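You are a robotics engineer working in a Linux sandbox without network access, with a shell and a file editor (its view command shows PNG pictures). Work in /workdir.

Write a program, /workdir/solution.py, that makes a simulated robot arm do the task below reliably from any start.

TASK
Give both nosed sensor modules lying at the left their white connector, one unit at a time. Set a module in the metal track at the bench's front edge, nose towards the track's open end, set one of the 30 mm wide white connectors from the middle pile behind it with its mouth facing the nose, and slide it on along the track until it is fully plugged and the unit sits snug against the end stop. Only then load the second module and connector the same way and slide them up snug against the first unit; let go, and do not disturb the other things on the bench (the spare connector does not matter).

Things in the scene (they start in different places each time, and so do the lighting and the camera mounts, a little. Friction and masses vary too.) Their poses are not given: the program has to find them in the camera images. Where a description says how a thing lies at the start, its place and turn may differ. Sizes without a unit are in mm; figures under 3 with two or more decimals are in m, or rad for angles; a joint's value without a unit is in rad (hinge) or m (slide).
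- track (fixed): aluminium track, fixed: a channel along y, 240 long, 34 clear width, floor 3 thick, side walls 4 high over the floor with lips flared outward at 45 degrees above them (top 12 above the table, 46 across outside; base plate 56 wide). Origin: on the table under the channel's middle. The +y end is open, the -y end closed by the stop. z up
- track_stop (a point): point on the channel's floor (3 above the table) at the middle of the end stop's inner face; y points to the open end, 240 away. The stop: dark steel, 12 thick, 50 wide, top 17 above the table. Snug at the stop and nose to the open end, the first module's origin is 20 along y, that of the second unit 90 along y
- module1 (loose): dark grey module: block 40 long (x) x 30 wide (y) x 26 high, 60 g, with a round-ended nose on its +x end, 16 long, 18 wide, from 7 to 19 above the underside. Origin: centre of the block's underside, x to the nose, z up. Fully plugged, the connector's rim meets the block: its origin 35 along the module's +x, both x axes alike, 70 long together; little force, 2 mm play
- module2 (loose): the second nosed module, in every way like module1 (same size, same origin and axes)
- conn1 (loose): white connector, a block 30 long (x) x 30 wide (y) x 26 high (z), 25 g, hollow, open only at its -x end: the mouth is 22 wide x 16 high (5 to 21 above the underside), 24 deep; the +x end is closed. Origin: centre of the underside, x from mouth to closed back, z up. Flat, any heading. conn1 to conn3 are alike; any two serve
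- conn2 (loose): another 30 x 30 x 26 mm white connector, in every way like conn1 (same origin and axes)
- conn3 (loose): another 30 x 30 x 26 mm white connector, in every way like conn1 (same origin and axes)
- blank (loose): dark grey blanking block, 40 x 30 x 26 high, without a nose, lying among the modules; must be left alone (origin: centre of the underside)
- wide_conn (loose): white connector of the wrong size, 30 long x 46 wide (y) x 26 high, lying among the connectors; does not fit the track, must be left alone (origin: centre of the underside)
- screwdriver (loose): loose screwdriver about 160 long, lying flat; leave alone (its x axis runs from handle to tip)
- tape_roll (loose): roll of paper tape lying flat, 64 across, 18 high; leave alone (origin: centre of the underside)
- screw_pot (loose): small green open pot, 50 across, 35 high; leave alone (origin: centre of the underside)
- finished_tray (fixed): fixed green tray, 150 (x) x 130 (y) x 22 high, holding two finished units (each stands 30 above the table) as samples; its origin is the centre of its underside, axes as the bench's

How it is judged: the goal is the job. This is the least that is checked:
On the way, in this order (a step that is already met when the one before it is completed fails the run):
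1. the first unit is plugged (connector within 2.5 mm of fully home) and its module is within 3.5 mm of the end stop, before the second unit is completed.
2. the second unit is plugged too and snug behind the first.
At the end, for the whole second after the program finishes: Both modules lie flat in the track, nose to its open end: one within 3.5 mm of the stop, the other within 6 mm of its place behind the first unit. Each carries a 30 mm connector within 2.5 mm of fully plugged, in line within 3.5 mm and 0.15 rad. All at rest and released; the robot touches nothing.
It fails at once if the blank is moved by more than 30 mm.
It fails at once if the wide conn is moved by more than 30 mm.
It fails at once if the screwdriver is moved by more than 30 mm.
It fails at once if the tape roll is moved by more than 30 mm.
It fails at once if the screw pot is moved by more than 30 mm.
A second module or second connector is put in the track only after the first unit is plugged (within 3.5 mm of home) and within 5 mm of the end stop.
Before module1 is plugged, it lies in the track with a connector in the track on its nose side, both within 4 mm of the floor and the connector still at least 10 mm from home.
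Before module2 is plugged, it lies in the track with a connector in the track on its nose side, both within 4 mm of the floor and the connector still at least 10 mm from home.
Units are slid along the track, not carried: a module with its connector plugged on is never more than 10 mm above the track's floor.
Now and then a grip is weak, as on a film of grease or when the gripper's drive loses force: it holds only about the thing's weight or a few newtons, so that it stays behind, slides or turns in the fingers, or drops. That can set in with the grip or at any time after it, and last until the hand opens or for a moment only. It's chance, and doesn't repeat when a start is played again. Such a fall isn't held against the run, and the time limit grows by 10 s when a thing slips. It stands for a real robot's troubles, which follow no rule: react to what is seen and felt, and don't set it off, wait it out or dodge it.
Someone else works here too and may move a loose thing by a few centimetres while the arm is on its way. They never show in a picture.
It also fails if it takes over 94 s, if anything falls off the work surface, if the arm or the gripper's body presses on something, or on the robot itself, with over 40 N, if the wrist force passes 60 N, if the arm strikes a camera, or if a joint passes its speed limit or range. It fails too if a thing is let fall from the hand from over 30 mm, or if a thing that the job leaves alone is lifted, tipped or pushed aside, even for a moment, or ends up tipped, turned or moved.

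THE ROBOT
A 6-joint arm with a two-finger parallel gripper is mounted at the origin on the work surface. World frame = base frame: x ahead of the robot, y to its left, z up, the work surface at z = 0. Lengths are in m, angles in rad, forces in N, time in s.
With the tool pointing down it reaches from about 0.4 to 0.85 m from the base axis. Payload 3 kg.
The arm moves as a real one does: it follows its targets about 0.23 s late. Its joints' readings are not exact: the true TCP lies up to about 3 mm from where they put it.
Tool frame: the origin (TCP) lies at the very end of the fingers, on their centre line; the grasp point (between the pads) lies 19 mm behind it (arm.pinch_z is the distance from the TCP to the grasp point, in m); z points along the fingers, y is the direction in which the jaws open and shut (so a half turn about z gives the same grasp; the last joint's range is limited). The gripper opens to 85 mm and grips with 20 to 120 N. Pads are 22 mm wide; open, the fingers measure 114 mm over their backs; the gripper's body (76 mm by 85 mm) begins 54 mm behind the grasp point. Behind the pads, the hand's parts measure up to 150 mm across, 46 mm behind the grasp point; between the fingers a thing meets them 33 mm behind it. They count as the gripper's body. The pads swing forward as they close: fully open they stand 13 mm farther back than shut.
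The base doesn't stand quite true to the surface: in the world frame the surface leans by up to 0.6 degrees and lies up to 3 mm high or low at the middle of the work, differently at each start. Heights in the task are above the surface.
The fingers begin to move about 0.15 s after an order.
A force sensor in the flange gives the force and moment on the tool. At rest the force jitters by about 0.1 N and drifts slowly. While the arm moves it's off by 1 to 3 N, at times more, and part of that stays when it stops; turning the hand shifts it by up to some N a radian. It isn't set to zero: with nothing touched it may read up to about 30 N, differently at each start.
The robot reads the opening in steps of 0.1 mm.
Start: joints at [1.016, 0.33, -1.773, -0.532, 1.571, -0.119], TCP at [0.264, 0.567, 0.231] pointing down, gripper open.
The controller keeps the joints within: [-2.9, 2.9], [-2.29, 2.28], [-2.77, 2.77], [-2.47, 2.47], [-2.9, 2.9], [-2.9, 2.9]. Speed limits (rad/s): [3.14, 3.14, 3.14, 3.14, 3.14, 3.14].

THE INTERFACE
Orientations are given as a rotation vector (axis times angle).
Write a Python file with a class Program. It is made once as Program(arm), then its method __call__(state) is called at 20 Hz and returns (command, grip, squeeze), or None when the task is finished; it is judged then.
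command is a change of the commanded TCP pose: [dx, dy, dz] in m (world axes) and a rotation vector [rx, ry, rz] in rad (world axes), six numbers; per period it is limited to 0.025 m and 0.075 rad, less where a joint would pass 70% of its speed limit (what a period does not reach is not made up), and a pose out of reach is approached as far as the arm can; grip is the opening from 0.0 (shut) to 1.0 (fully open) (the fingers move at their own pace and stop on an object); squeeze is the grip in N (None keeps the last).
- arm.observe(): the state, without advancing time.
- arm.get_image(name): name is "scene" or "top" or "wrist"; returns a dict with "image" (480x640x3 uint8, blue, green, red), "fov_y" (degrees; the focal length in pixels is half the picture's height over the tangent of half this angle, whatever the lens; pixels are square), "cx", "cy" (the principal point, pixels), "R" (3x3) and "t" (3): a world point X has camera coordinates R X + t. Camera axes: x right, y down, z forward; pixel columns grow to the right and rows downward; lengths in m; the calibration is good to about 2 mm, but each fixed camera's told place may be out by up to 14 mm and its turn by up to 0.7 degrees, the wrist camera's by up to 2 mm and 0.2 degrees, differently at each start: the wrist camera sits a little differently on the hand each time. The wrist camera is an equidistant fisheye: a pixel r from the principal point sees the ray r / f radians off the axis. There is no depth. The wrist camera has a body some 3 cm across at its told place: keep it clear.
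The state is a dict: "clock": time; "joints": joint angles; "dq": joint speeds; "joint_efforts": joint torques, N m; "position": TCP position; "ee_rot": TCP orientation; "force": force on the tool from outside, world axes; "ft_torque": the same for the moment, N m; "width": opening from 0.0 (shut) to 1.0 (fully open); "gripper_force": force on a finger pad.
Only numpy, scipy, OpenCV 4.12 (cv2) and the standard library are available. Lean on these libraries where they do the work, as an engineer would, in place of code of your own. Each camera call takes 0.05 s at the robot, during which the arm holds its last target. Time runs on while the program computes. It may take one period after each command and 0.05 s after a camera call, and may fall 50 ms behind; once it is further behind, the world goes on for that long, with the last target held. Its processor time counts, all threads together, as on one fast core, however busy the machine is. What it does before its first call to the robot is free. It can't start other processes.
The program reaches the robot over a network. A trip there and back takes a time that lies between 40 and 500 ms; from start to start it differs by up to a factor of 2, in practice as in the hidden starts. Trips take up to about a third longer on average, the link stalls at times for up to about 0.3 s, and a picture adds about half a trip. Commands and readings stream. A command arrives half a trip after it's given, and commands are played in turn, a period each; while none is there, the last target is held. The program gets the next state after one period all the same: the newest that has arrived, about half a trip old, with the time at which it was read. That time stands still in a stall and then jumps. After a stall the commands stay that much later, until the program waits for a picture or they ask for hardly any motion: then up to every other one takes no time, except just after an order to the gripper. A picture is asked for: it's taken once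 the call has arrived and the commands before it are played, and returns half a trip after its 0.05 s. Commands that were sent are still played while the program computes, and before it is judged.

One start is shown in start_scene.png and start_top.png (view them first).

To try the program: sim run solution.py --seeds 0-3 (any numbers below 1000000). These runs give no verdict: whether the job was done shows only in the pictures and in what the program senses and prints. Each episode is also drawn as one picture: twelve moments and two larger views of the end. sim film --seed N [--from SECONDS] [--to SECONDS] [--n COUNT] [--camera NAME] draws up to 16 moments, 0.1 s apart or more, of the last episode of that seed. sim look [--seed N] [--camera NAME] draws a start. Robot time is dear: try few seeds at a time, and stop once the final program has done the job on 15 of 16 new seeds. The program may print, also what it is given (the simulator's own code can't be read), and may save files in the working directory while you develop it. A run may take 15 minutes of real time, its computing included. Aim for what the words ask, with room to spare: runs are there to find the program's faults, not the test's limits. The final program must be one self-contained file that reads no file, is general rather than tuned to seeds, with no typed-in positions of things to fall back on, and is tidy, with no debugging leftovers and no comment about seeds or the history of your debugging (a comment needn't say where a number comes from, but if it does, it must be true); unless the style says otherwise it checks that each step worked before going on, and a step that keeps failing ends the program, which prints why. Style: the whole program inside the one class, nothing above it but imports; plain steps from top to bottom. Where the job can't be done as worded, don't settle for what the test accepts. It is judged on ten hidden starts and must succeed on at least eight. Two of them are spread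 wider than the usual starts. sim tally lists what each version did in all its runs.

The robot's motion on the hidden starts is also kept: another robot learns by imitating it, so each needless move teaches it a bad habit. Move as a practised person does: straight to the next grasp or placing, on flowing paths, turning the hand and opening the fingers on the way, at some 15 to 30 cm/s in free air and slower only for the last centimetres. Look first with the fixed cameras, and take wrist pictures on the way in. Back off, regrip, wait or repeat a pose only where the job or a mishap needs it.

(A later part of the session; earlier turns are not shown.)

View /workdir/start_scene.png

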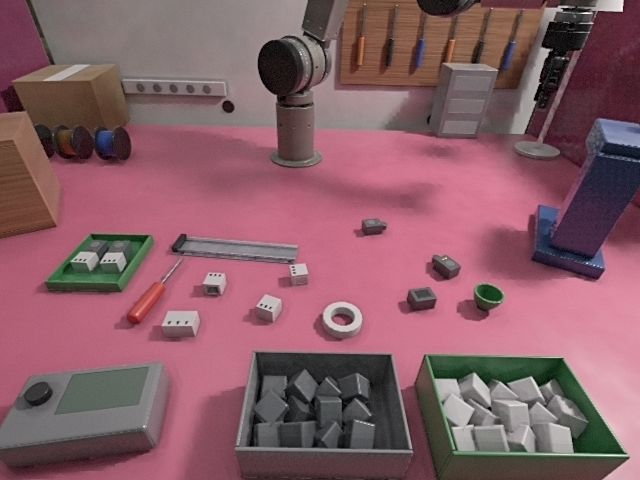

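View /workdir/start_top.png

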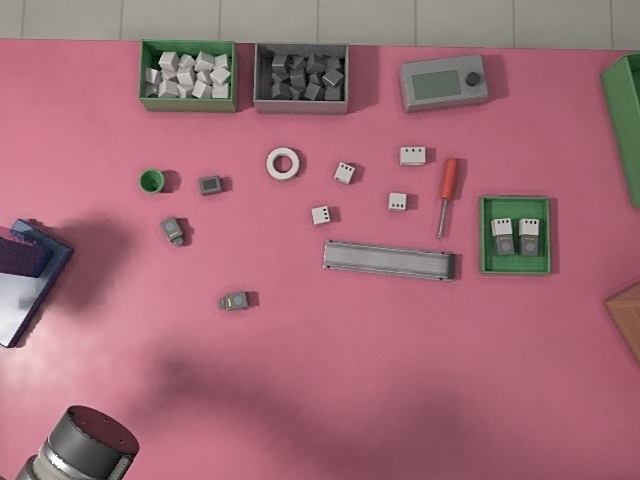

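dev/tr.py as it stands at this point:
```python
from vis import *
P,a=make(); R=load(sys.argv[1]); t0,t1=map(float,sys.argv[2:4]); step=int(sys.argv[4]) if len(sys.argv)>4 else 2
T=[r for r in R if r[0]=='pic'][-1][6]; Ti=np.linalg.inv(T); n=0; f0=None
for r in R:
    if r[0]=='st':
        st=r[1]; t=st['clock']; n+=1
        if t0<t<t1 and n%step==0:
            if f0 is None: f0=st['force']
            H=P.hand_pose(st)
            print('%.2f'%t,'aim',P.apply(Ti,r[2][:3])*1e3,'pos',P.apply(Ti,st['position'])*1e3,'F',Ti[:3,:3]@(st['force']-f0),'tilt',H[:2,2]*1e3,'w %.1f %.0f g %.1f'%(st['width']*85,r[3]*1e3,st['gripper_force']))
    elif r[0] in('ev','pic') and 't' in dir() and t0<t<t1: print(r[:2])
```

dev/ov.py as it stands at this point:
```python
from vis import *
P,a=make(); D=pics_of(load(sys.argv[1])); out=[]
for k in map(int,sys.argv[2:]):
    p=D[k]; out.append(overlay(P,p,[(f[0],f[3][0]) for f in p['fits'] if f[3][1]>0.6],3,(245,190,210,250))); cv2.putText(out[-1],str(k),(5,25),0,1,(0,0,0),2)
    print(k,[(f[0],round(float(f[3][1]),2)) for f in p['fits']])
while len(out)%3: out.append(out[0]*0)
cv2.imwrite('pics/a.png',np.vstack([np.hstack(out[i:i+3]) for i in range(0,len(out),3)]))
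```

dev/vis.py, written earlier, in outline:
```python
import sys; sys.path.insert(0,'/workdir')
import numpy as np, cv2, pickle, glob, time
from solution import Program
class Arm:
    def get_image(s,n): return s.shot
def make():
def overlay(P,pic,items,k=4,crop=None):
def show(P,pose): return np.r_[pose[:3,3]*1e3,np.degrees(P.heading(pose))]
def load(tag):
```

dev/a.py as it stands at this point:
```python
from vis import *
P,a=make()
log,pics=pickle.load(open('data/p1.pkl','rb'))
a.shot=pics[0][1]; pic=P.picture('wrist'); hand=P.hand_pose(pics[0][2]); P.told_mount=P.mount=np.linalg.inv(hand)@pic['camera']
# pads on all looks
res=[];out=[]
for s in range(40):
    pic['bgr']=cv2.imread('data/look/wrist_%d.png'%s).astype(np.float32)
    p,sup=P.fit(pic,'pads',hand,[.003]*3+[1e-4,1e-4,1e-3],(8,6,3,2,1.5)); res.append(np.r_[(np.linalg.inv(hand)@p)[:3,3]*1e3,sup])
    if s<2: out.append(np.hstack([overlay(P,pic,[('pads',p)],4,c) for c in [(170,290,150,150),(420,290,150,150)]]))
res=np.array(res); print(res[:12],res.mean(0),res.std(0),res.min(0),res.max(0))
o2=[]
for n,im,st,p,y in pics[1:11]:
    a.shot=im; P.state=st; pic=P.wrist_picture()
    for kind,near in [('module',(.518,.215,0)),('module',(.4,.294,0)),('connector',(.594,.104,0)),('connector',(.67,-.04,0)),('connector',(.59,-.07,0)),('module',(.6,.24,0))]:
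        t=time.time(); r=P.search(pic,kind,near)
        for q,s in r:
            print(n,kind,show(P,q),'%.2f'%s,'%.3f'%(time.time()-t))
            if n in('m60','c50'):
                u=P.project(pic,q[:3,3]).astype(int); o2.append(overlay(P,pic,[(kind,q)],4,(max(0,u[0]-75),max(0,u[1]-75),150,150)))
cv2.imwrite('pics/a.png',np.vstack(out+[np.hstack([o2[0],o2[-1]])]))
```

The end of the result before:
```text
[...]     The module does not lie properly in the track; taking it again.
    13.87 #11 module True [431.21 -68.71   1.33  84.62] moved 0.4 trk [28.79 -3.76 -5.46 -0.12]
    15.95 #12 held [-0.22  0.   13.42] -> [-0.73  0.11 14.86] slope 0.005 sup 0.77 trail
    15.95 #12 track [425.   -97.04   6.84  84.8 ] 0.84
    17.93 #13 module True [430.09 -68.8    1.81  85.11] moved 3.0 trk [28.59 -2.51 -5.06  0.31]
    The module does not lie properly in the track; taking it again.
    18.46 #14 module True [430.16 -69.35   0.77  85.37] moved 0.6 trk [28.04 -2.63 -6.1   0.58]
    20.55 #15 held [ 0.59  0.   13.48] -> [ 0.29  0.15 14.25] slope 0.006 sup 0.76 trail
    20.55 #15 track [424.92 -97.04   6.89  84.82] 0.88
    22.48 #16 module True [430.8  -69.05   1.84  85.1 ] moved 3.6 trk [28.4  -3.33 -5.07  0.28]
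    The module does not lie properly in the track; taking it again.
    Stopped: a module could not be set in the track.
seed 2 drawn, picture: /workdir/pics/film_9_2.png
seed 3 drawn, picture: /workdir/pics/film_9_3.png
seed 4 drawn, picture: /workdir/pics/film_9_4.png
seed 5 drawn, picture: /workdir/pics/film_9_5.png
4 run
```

```bash
cd /workdir; python3 dev/tr.py 37493507 31 33; echo; python3 dev/tr.py 96769547 43.3 48.5 3; python3 dev/ov.py 14889237 5 6 8 9 10 11; cp pics/a.png pics/b.png; python3 dev/ov.py 03279211 9 17 19 ; cp pics/a.png pics/c.png; python3 dev/ov.py 96769547 10 7 23; python3 -c "
import cv2,numpy as np
cv2.imwrite('pics/a.png',np.vstack([cv2.imread('pics/c.png'),cv2.imread('pics/a.png')]))"
```

View /workdir/pics/b.png

View /workdir/pics/a.png

```text
31.01 aim [161.25  -0.06  28.7 ] pos [162.21  -2.07  55.04] F [0. 0. 0.] tilt [ 5.68 -2.21] w 29.3 0 g 21.4
31.10 aim [161.14  -0.07  23.27] pos [161.75  -1.59  50.21] F [-0.97 -0.33 -0.16] tilt [ 4.75 -1.85] w 29.3 0 g 21.4
31.21 aim [161.12  -0.07  19.51] pos [161.6   -0.85  42.36] F [ 0.05 -0.2   0.07] tilt [ 2.87 -1.1 ] w 29.3 0 g 21.4
31.30 aim [161.12  -0.07  16.31] pos [161.72   0.06  35.51] F [-0.59 -0.42  0.07] tilt [ 0.98 -0.35] w 29.3 0 g 21.4
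31.40 aim [161.12  -0.07  14.44] pos [162.03   1.15  29.02] F [0.26 0.06 0.11] tilt [-1.15  0.52] w 29.3 0 g 21.4
31.50 aim [161.12  -0.07  14.  ] pos [162.43   2.35  23.5 ] F [-0.3  -0.02  0.03] tilt [-3.67  1.52] w 29.3 0 g 21.4
('ev', 'slide')
31.61 aim [161.06  -0.07  13.99] pos [162.01   1.63  19.34] F [-0.83  0.14 -0.06] tilt [-2.78  1.17] w 29.3 0 g 21.4
31.71 aim [160.12  -0.07  13.98] pos [161.67   1.02  16.84] F [-0.77  0.17 -0.01] tilt [-1.94  0.83] w 29.3 0 g 21.4
31.80 aim [157.56  -0.07  13.97] pos [161.47   0.66  15.59] F [-0.9   0.1  -0.19] tilt [-1.41  0.61] w 29.3 0 g 21.4
31.91 aim [154.12  -0.08  13.95] pos [161.05   0.07  15.28] F [1.11 1.46 7.86] tilt [ 0.24 -0.  ] w 29.3 0 g 22.4
32.00 aim [150.62  -0.08  13.93] pos [160.22  -0.25  15.26] F [1.94 0.03 9.4 ] tilt [ 1.16 -0.34] w 29.3 0 g 22.5
32.10 aim [147.12  -0.08  13.91] pos [158.37  -0.4   15.3 ] F [0.27 0.61 1.99] tilt [ 1.94 -0.72] w 29.3 0 g 21.7
32.21 aim [143.62  -0.08  13.89] pos [155.33  -0.78  15.62] F [ 0.18  0.36 -0.57] tilt [ 3.8  -1.53] w 29.3 0 g 21.4
32.31 aim [140.12  -0.08  13.87] pos [152.04  -1.07  15.74] F [-0.89  0.61 -0.28] tilt [ 4.86 -2.02] w 29.3 0 g 21.4
32.40 aim [136.62  -0.08  13.85] pos [149.14  -0.84  15.21] F [ 1.62  0.92 10.17] tilt [ 3.42 -1.34] w 29.3 0 g 22.6
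32.51 aim [133.12  -0.08  13.83] pos [145.44  -1.08  15.15] F [ 3.65  1.23 18.59] tilt [ 3.97 -1.54] w 29.3 0 g 23.5
32.59 aim [129.7   -0.08  13.81] pos [142.99  -1.41  15.12] F [ 5.71  0.65 25.99] tilt [ 5.13 -0.02] w 29.3 0 g 24.4
32.71 aim [127.15  -0.08  13.79] pos [139.16  -1.74  15.06] F [ 8.9   0.4  35.97] tilt [6.13 0.56] w 29.3 0 g 25.5
32.81 aim [126.23  -0.08  13.79] pos [135.84  -2.03  15.03] F [10.44  1.65 43.63] tilt [7.02 0.95] w 29.3 0 g 26.3

43.36 aim [162.87   0.01  20.1 ] pos [163.07  -1.04  42.51] F [0. 0. 0.] tilt [4.13 0.97] w 29.3 0 g 20.9
43.51 aim [162.87   0.01  15.76] pos [163.11  -0.14  31.87] F [ 0.34 -0.02 -0.22] tilt [1.71 1.45] w 29.3 0 g 20.9
43.66 aim [162.87   0.01  14.62] pos [163.14   1.12  23.57] F [ 1.3   0.55 -0.2 ] tilt [-1.33  2.06] w 29.3 0 g 20.9
('ev', 'slide')
43.81 aim [162.52   0.01  14.61] pos [163.18   2.02  18.01] F [ 0.75 -5.5   1.  ] tilt [-3.01  2.41] w 29.3 0 g 21.0
43.96 aim [159.31   0.01  14.6 ] pos [163.15   0.95  16.09] F [ 1.08  1.99 11.52] tilt [-0.74  1.96] w 29.3 0 g 22.2
44.11 aim [154.12   0.01  14.59] pos [163.12   0.24  16.02] F [ 2.29  5.22 21.18] tilt [1.79 1.49] w 29.3 0 g 23.3
44.26 aim [148.87   0.01  14.58] pos [160.92  -0.31  16.09] F [ 3.51  0.74 15.53] tilt [3.01 1.31] w 29.3 0 g 22.8
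44.41 aim [143.62   0.01  14.57] pos [156.69  -0.97  16.14] F [ 3.78  0.74 12.08] tilt [3.75 1.11] w 29.3 0 g 22.3
44.56 aim [138.37   0.01  14.56] pos [151.63  -1.66  16.2 ] F [2.85 0.69 8.44] tilt [4.4  0.87] w 29.3 0 g 21.8
44.70 aim [133.12   0.01  14.55] pos [147.05  -2.06  16.1 ] F [ 7.05 17.17 16.43] tilt [4.41 1.44] w 29.3 0 g 22.8
44.86 aim [128.71   0.01  14.54] pos [142.37  -2.3   16.11] F [ 9.18 23.66 21.08] tilt [5.03 3.51] w 29.3 0 g 23.5
45.01 aim [127.44   0.01  14.54] pos [137.1   -2.28  16.12] F [ 9.11 24.31 22.38] tilt [5.06 3.45] w 29.3 0 g 23.6
('ev', 'letgo')
45.15 aim [134.15   0.01  14.54] pos [132.79  -2.26  16.12] F [ 9.17 24.68 22.72] tilt [5.07 3.4 ] w 29.3 44 g 23.7
45.31 aim [134.15   0.01  14.8 ] pos [130.55  -2.26  16.13] F [ 7.12 24.67 23.31] tilt [5.09 3.31] w 29.3 44 g 23.7
45.46 aim [134.14   0.01  22.93] pos [130.39  -2.35  16.16] F [0.73 0.48 0.18] tilt [5.21 3.09] w 43.2 44 g 0.0
45.61 aim [134.14   0.01  41.23] pos [131.52  -2.28  16.16] F [ 1.24  0.32 -0.1 ] tilt [5.2 3.1] w 44.0 44 g 0.0
45.76 aim [134.13   0.01  49.71] pos [133.34  -1.16  20.7 ] F [ 0.96 -0.26 -1.45] tilt [1.95 4.  ] w 44.0 44 g 0.0
('pic', 22)
45.91 aim [133.96  -0.07  50.05] pos [133.88  -1.46  34.17] F [ 0.58  0.3  -0.12] tilt [2.45 3.85] w 44.0 44 g 0.0
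46.31 aim [131.12  -1.44  50.02] pos [134.19  -0.48  49.76] F [ 0.5  -0.17  0.19] tilt [0.93 1.69] w 44.0 44 g 0.0
46.46 aim [129.31  -2.31  50.  ] pos [134.18  -0.3   50.28] F [ 0.34 -0.23 -0.52] tilt [0.37 1.49] w 44.0 44 g 0.0
('pic', 23)
('ev', 'grip')
46.78 aim [129.71  -2.2   46.2 ] pos [132.91   0.71  49.26] F [ 1.83 -0.26 -0.21] tilt [-4.3   2.57] w 44.0 44 g 0.0
46.95 aim [130.62  -1.95  33.59] pos [130.99  -0.83  49.94] F [ 0.6   0.03 -0.63] tilt [-2.    1.94] w 44.0 44 g 0.0
47.10 aim [130.77  -1.91  22.59] pos [130.5   -1.5   47.34] F [ 0.91 -0.03  0.48] tilt [-1.41  1.79] w 44.0 44 g 0.0
47.25 aim [130.77  -1.91  16.08] pos [130.45  -2.04  37.87] F [-0.29  0.57 -0.29] tilt [-0.05  1.41] w 44.0 44 g 0.0
47.27 aim [130.77  -1.91  15.34] pos [130.46  -2.01  36.67] F [0.63 0.13 0.59] tilt [-0.22  1.46] w 44.0 44 g 0.0
47.54 aim [130.77  -1.91  15.34] pos [130.46  -1.98  21.28] F [0.2  0.43 0.01] tilt [-0.23  1.45] w 44.0 0 g 0.0
47.70 aim [130.77  -1.91  15.34] pos [130.46  -2.03  17.74] F [ 0.96  0.05 -0.66] tilt [0.05 1.38] w 44.0 0 g 0.0
47.85 aim [130.77  -1.91  15.34] pos [130.45  -2.06  16.42] F [ 1.07 -0.49 -0.07] tilt [0.19 1.34] w 38.1 0 g 0.0
('ev', 'slide')
48.00 aim [130.48  -1.78  15.2 ] pos [130.45  -2.19  16.34] F [2.35 7.28 4.7 ] tilt [0.8  1.17] w 29.3 0 g 21.5
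48.14 aim [128.21  -0.71  14.12] pos [130.44  -2.25  16.28] F [ 2.27 14.58 17.68] tilt [1.15 1.06] w 29.3 0 g 23.0
48.29 aim [126.74  -0.02  13.42] pos [130.45  -2.3   16.26] F [ 3.35 20.12 22.83] tilt [1.46 0.43] w 29.3 0 g 23.6
5 [('track', 0.96)]
6 [('module', 0.73), ('track', 0.91)]
8 [('module', 0.79), ('module', 0.52)]
9 [('module', 0.82), ('track', 0.87)]
10 [('module', 0.75), ('module', 0.51)]
11 [('module', 0.87), ('module', 0.42)]
9 [('connector', 0.7), ('track', 0.84)]
17 [('connector', 0.94), ('connector', 0.55), ('module', 0.6)]
19 [('connector', 0.94), ('connector', 0.58), ('module', 0.6)]
10 [('connector', 0.73), ('module', 0.56)]
7 [('module', 0.87), ('module', 0.44)]
23 [('connector', 0.87), ('connector', 0.36)]
```

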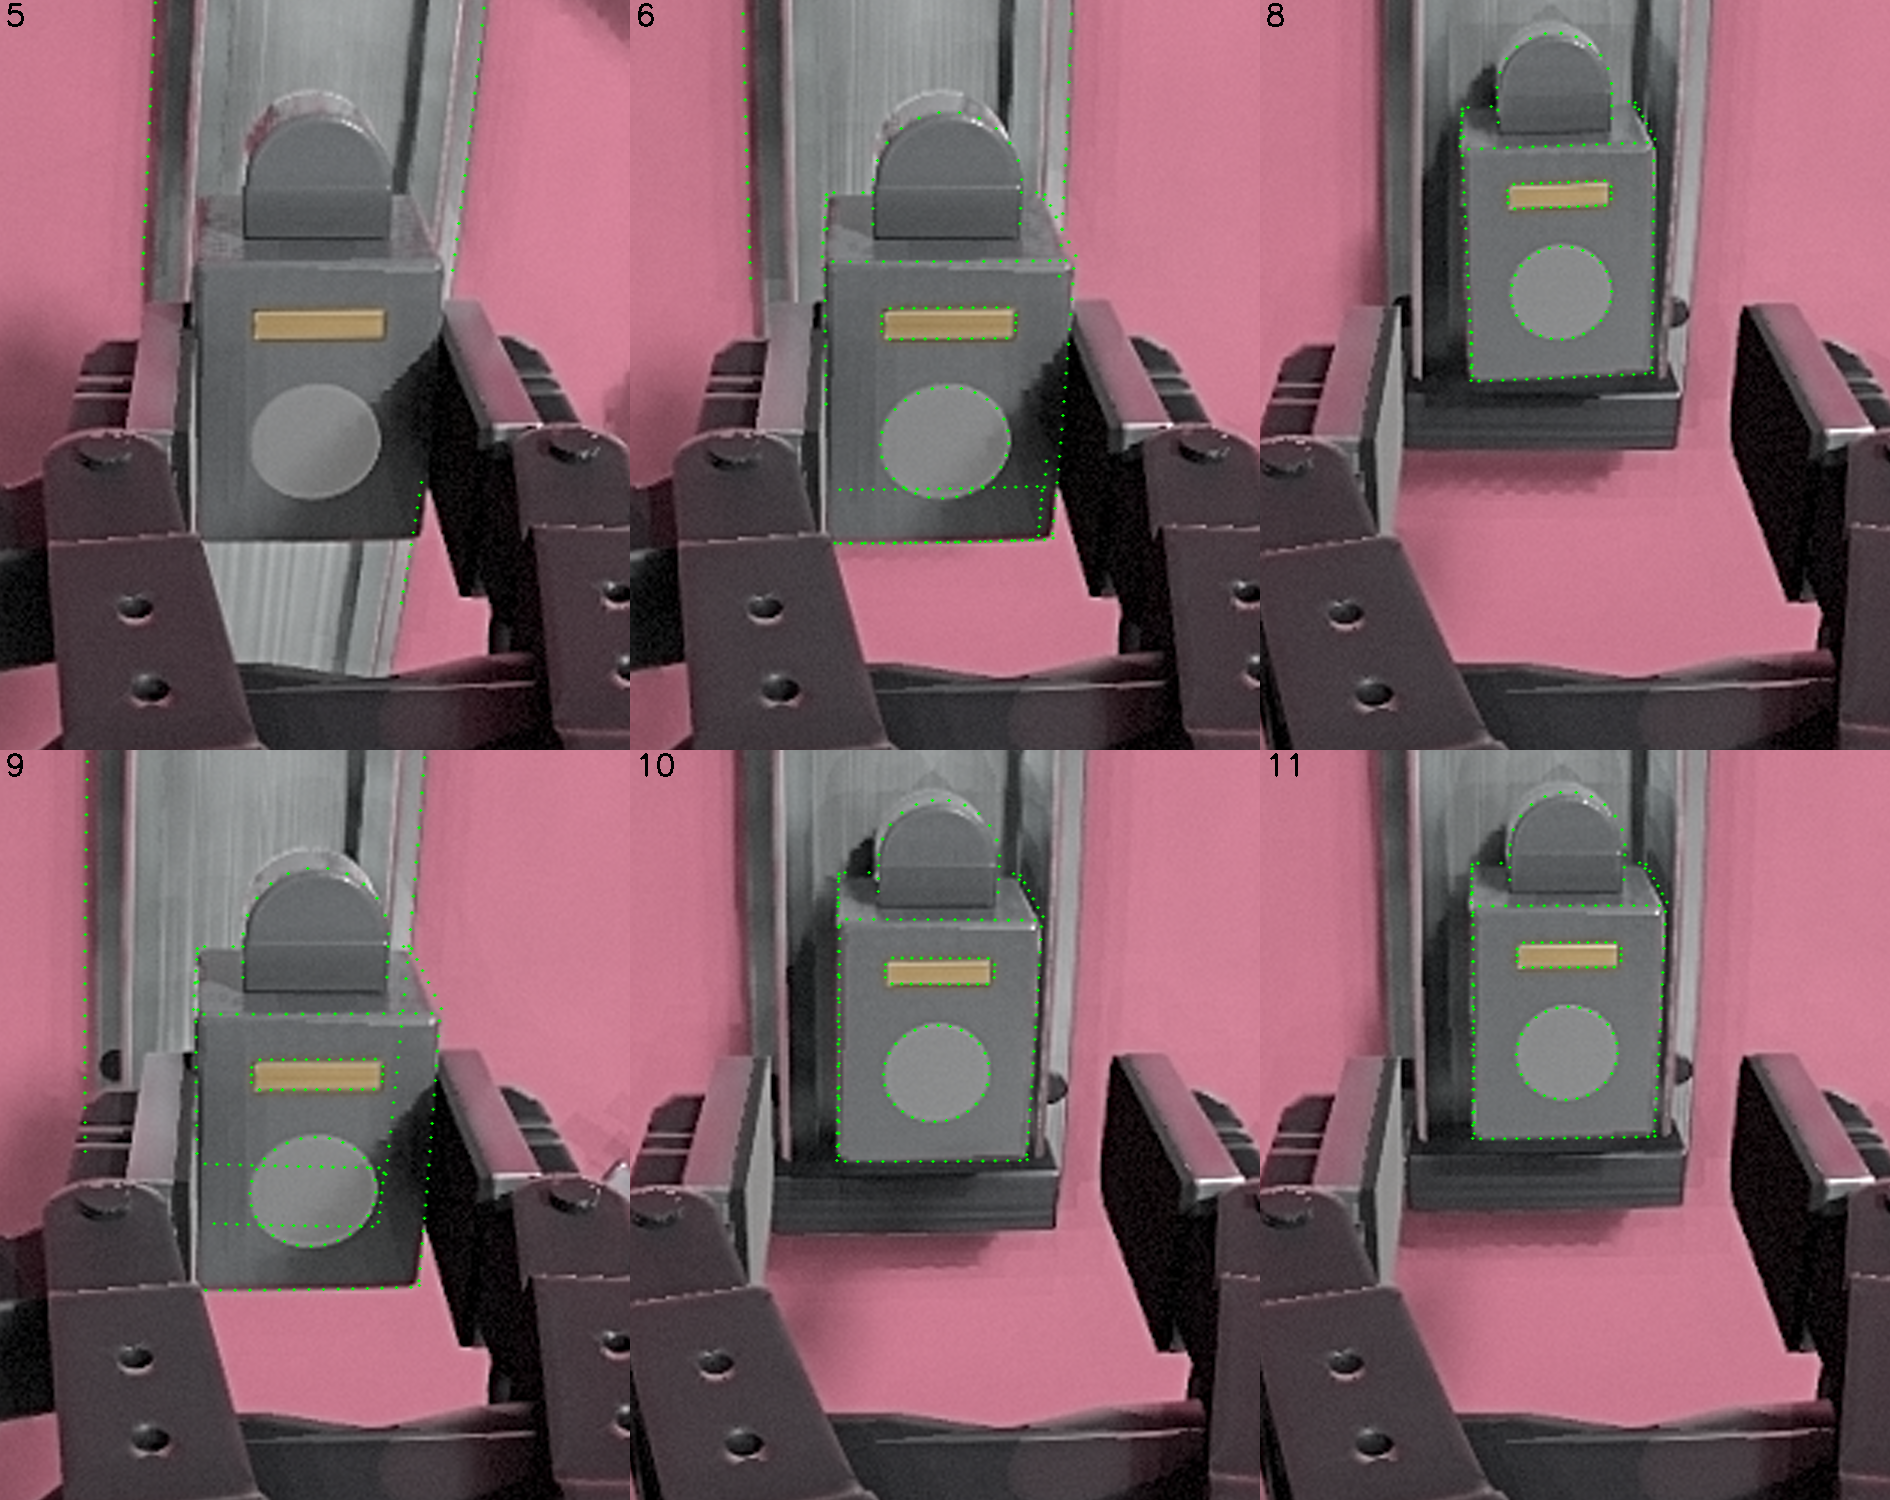

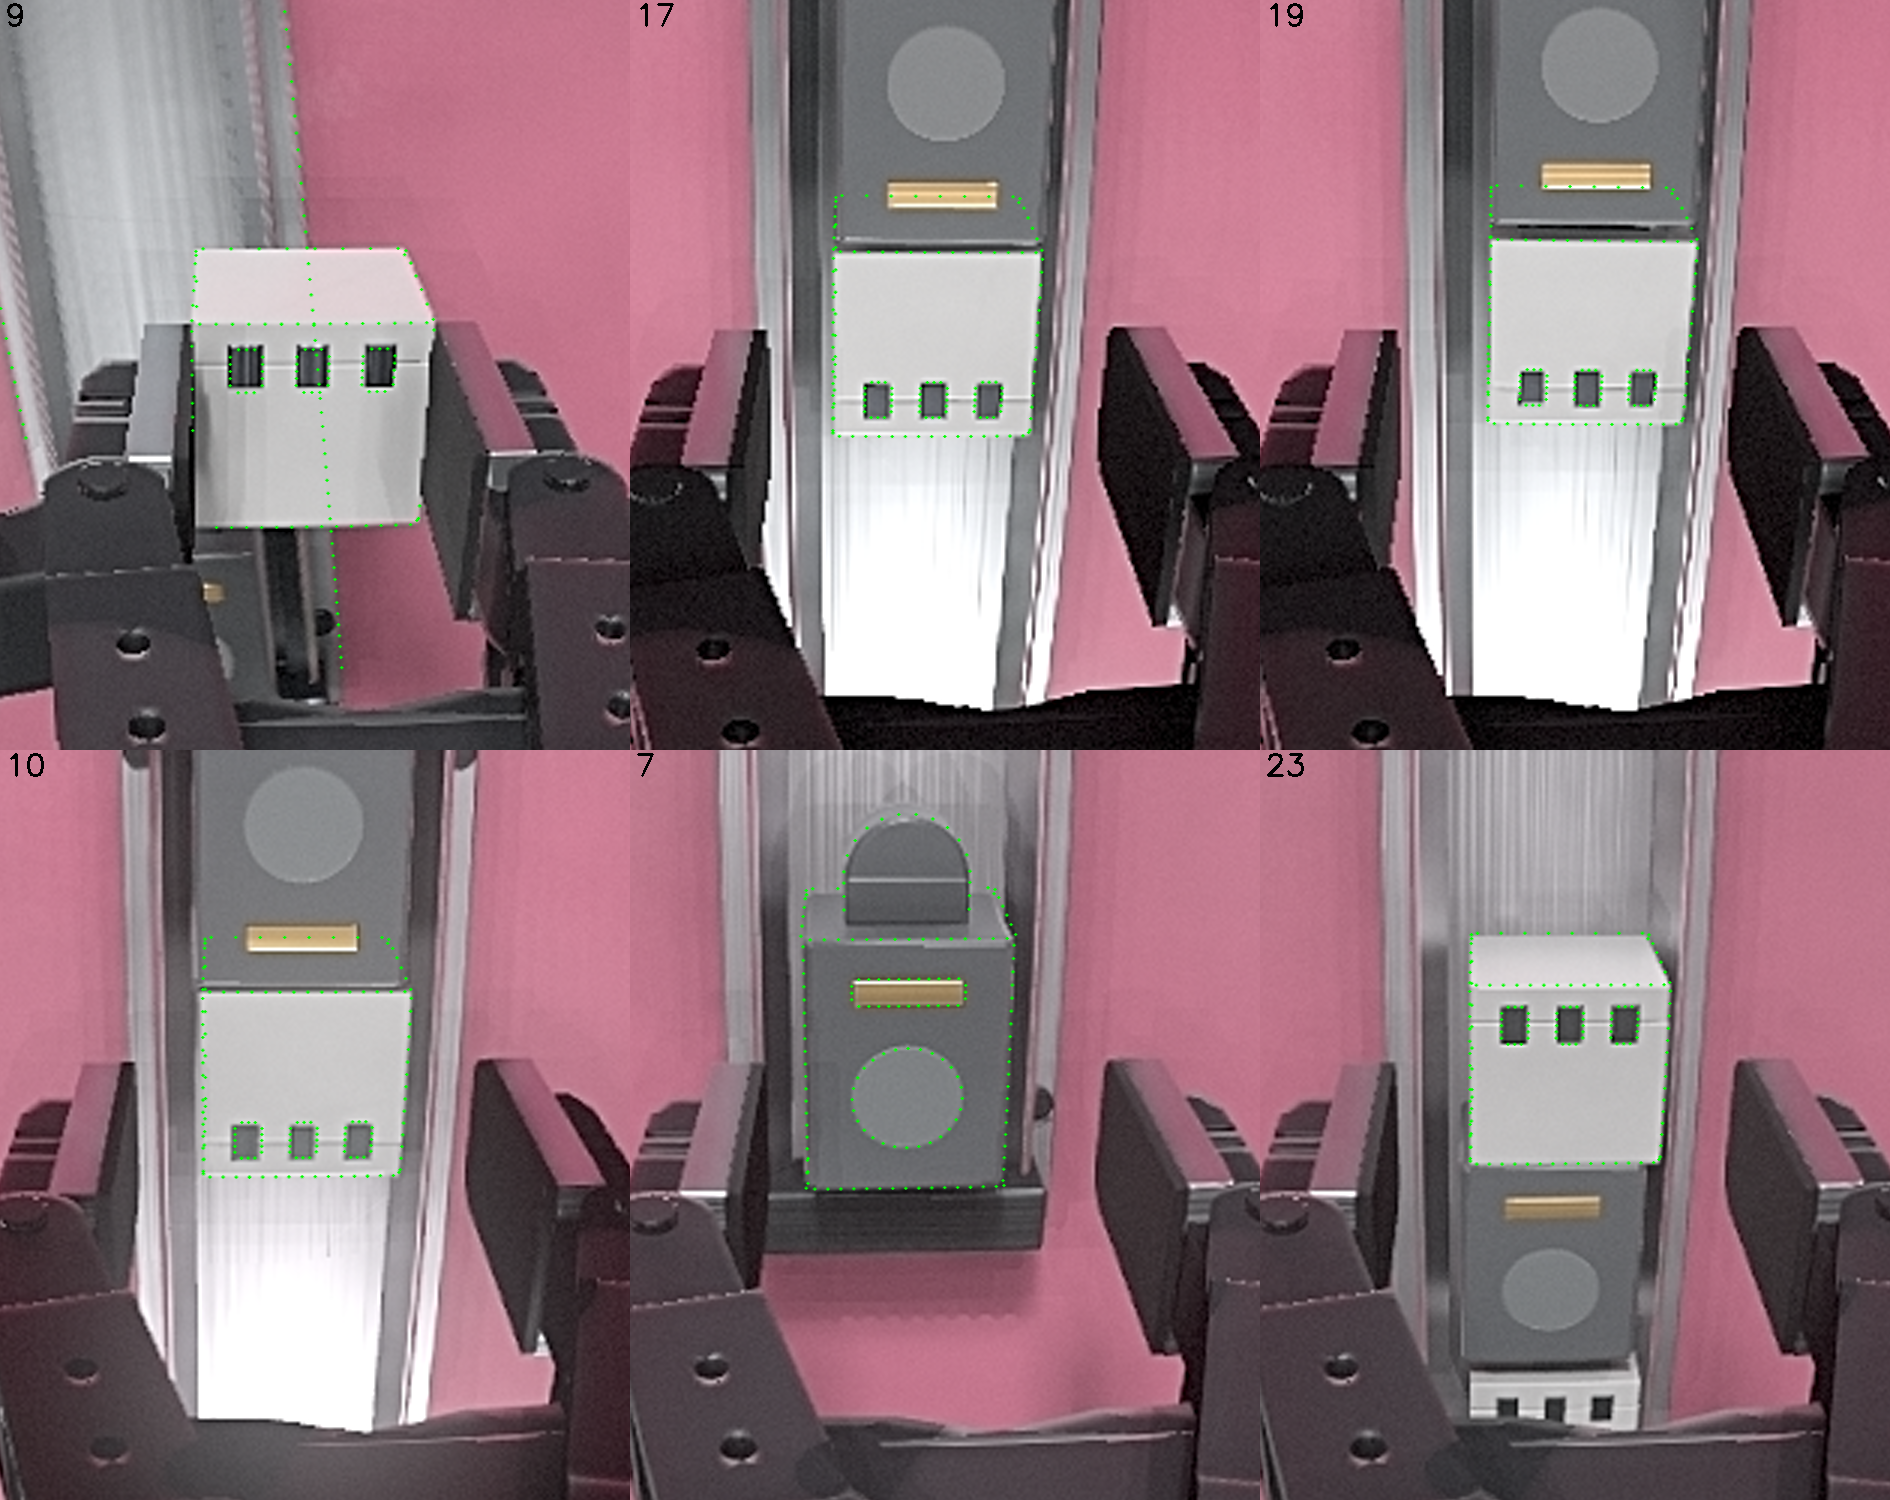

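```bash
cd /workdir; cat > dev/x_ease.py <<'E'
    def job(s):
        s.survey_bench(); s.calibrate_wrist_camera()
        for kind in ('module','connector'):
            m=s.choose(kind); yield from s.find(m); yield from s.grip(m); yield from s.pause(0.3)
            w=s.width(); s.say(kind,'w',w*1e3,s.state['gripper_force'])
            for d in (-2,-1,-.5,0,0.15,0.3,0.45,0.6,0.75,0.9):
                s.opening=w+d*1e-3; yield from s.pause(0.45); s.say('cmd %.2f'%(s.opening*1e3),'w %.2f'%(s.width()*1e3),'g %.1f'%s.state['gripper_force'])
                if s.state['gripper_force']<5: break
            f0=s.state['force']; z=s.aim[2]
            for i in range(25):
                s.aim[2]-=0.0001; yield
                if i%3==0: s.say('dz %.1f %.1f'%((s.aim[2]-z)*1e3,(s.state['position'][2]-z)*1e3),s.state['force']-f0,'g %.1f'%s.state['gripper_force'])
                if s.state['force'][2]-f0[2]>25: break
            s.aim[2]=z
            yield from s.let_go()
E
python3 dev/mk.py x_ease.py; sim run dev/run.py --seeds 1
```

```bash
cd /workdir; cat > dev/a.py <<'E'
from vis import *
P,a=make(); out=[]
for tag,k in [('14889237',5),('14889237',6),('03279211',6),('96769547',6),('37493507',6),('09654315',6)]:
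    p=pics_of(load(tag))[k]; T=p['track'] if k==6 else p['fits'][-1][3][0]
    x=0.09 if k==6 else .21
    g=P.grid(T,np.arange(x,x+.02,1e-4),np.arange(-.04,.04,.5e-4)); I=P.sample(p['bgr'],P.project(p,g)).transpose(1,0,2)
    r=np.clip(P.redness(I)*600+30,0,255); I=np.vstack([I[:130],np.dstack([r]*3)[130:]]).astype(np.uint8).copy()
    for y in(-28,28,-23,23,-17,17): I[:25,int(800+y*20)]=(0,255,0); I[-25:,int(800+y*20)]=(0,255,0)
    out.append(I)
cv2.imwrite('pics/a.png',np.vstack(out))
E
python3 dev/a.py
```

View /workdir/pics/a.png

```text
seed 1: ran (20.37 s, 0.11 s of it while the program computed)
  peaks (forces smoothed over 0.04 s; joint_speed as a share of its limit): {'wrist_N': 14.74, 'joint_speed': 0.3}
  printed:
    TAG 09654315
    0.00 pads [-0.4  -1.54 -0.34] 0.96
    2.29 #3 module True [519.71 213.96  -1.31 105.28] moved 23.1 trk [283.72 -87.39  -4.32   5.1 ]
    3.02 #4 module True [519.66 214.2   -1.13 104.96] moved 0.2 trk [283.97 -87.39  -4.13   4.78]
    4.66 module w 29.29414519906323 21.428831219673157
    5.11 cmd 27.29 w 29.29 g 21.5
    5.56 cmd 28.29 w 29.29 g 21.5
    6.02 cmd 28.79 w 29.29 g 21.5
    6.46 cmd 29.29 w 29.40 g 19.0
    6.91 cmd 29.44 w 29.50 g 14.0
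    7.36 cmd 29.59 w 29.60 g 9.2
    7.82 cmd 29.74 w 29.81 g 4.9
    7.86 dz -0.1 0.4 [ 0.26 -0.11 -0.31] g 4.9
    8.01 dz -0.4 0.4 [ 0.02  0.08 -0.18] g 4.9
    8.15 dz -0.7 0.5 [0.6  0.51 0.48] g 4.9
    8.31 dz -1.0 0.3 [-1.33 -0.16  8.19] g 6.0
    8.47 dz -1.3 0.3 [-2.1  -0.34 11.62] g 6.5
    8.61 dz -1.6 0.2 [-2.87 -0.27 14.77] g 6.9
    8.76 dz -1.9 0.1 [-2.52 -0.52 14.69] g 7.0
    8.91 dz -2.2 -0.0 [-2.83 -0.72 14.66] g 7.1
    9.07 dz -2.5 -0.3 [-2.4  -0.37 15.7 ] g 7.3
    10.89 #6 connector True [595.95 104.83   0.35  60.52] moved 22.4 trk [ 162.83 -143.14   -2.65  -39.66]
    11.62 #7 connector True [596.43 105.18   1.31  60.45] moved 0.6 trk [ 163.09 -143.68   -1.69  -39.73]
    13.23 connector w 29.19063231850117 22.607526183128357
    13.69 cmd 27.19 w 29.19 g 22.7
    14.15 cmd 28.19 w 29.19 g 22.7
    14.60 cmd 28.69 w 29.19 g 22.7
    15.04 cmd 29.19 w 29.29 g 20.6
    15.49 cmd 29.34 w 29.40 g 16.0
    15.94 cmd 29.49 w 29.50 g 11.3
    16.40 cmd 29.64 w 29.71 g 6.8
    16.85 cmd 29.79 w 29.81 g 2.6
    16.90 dz -0.1 0.9 [ 0.29  0.01 -0.05] g 2.6
    17.05 dz -0.4 0.9 [ 0.14 -0.1   0.1 ] g 2.6
    17.20 dz -0.7 0.4 [1.4  0.07 5.35] g 3.2
    17.35 dz -1.0 -0.0 [ 1.69 -0.29  4.85] g 3.3
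    17.49 dz -1.3 -0.2 [-0.67 -0.    5.58] g 3.3
    17.65 dz -1.6 -0.6 [-0.06 -0.    5.55] g 3.4
    17.79 dz -1.9 -0.8 [0.67 0.4  5.89] g 3.5
    17.95 dz -2.2 -1.1 [0.98 0.07 6.3 ] g 3.6
    18.09 dz -2.5 -1.4 [ 1.64 -0.72  6.58] g 3.7
seed 1 drawn, picture: /workdir/pics/film_10_1.png
1 run
```

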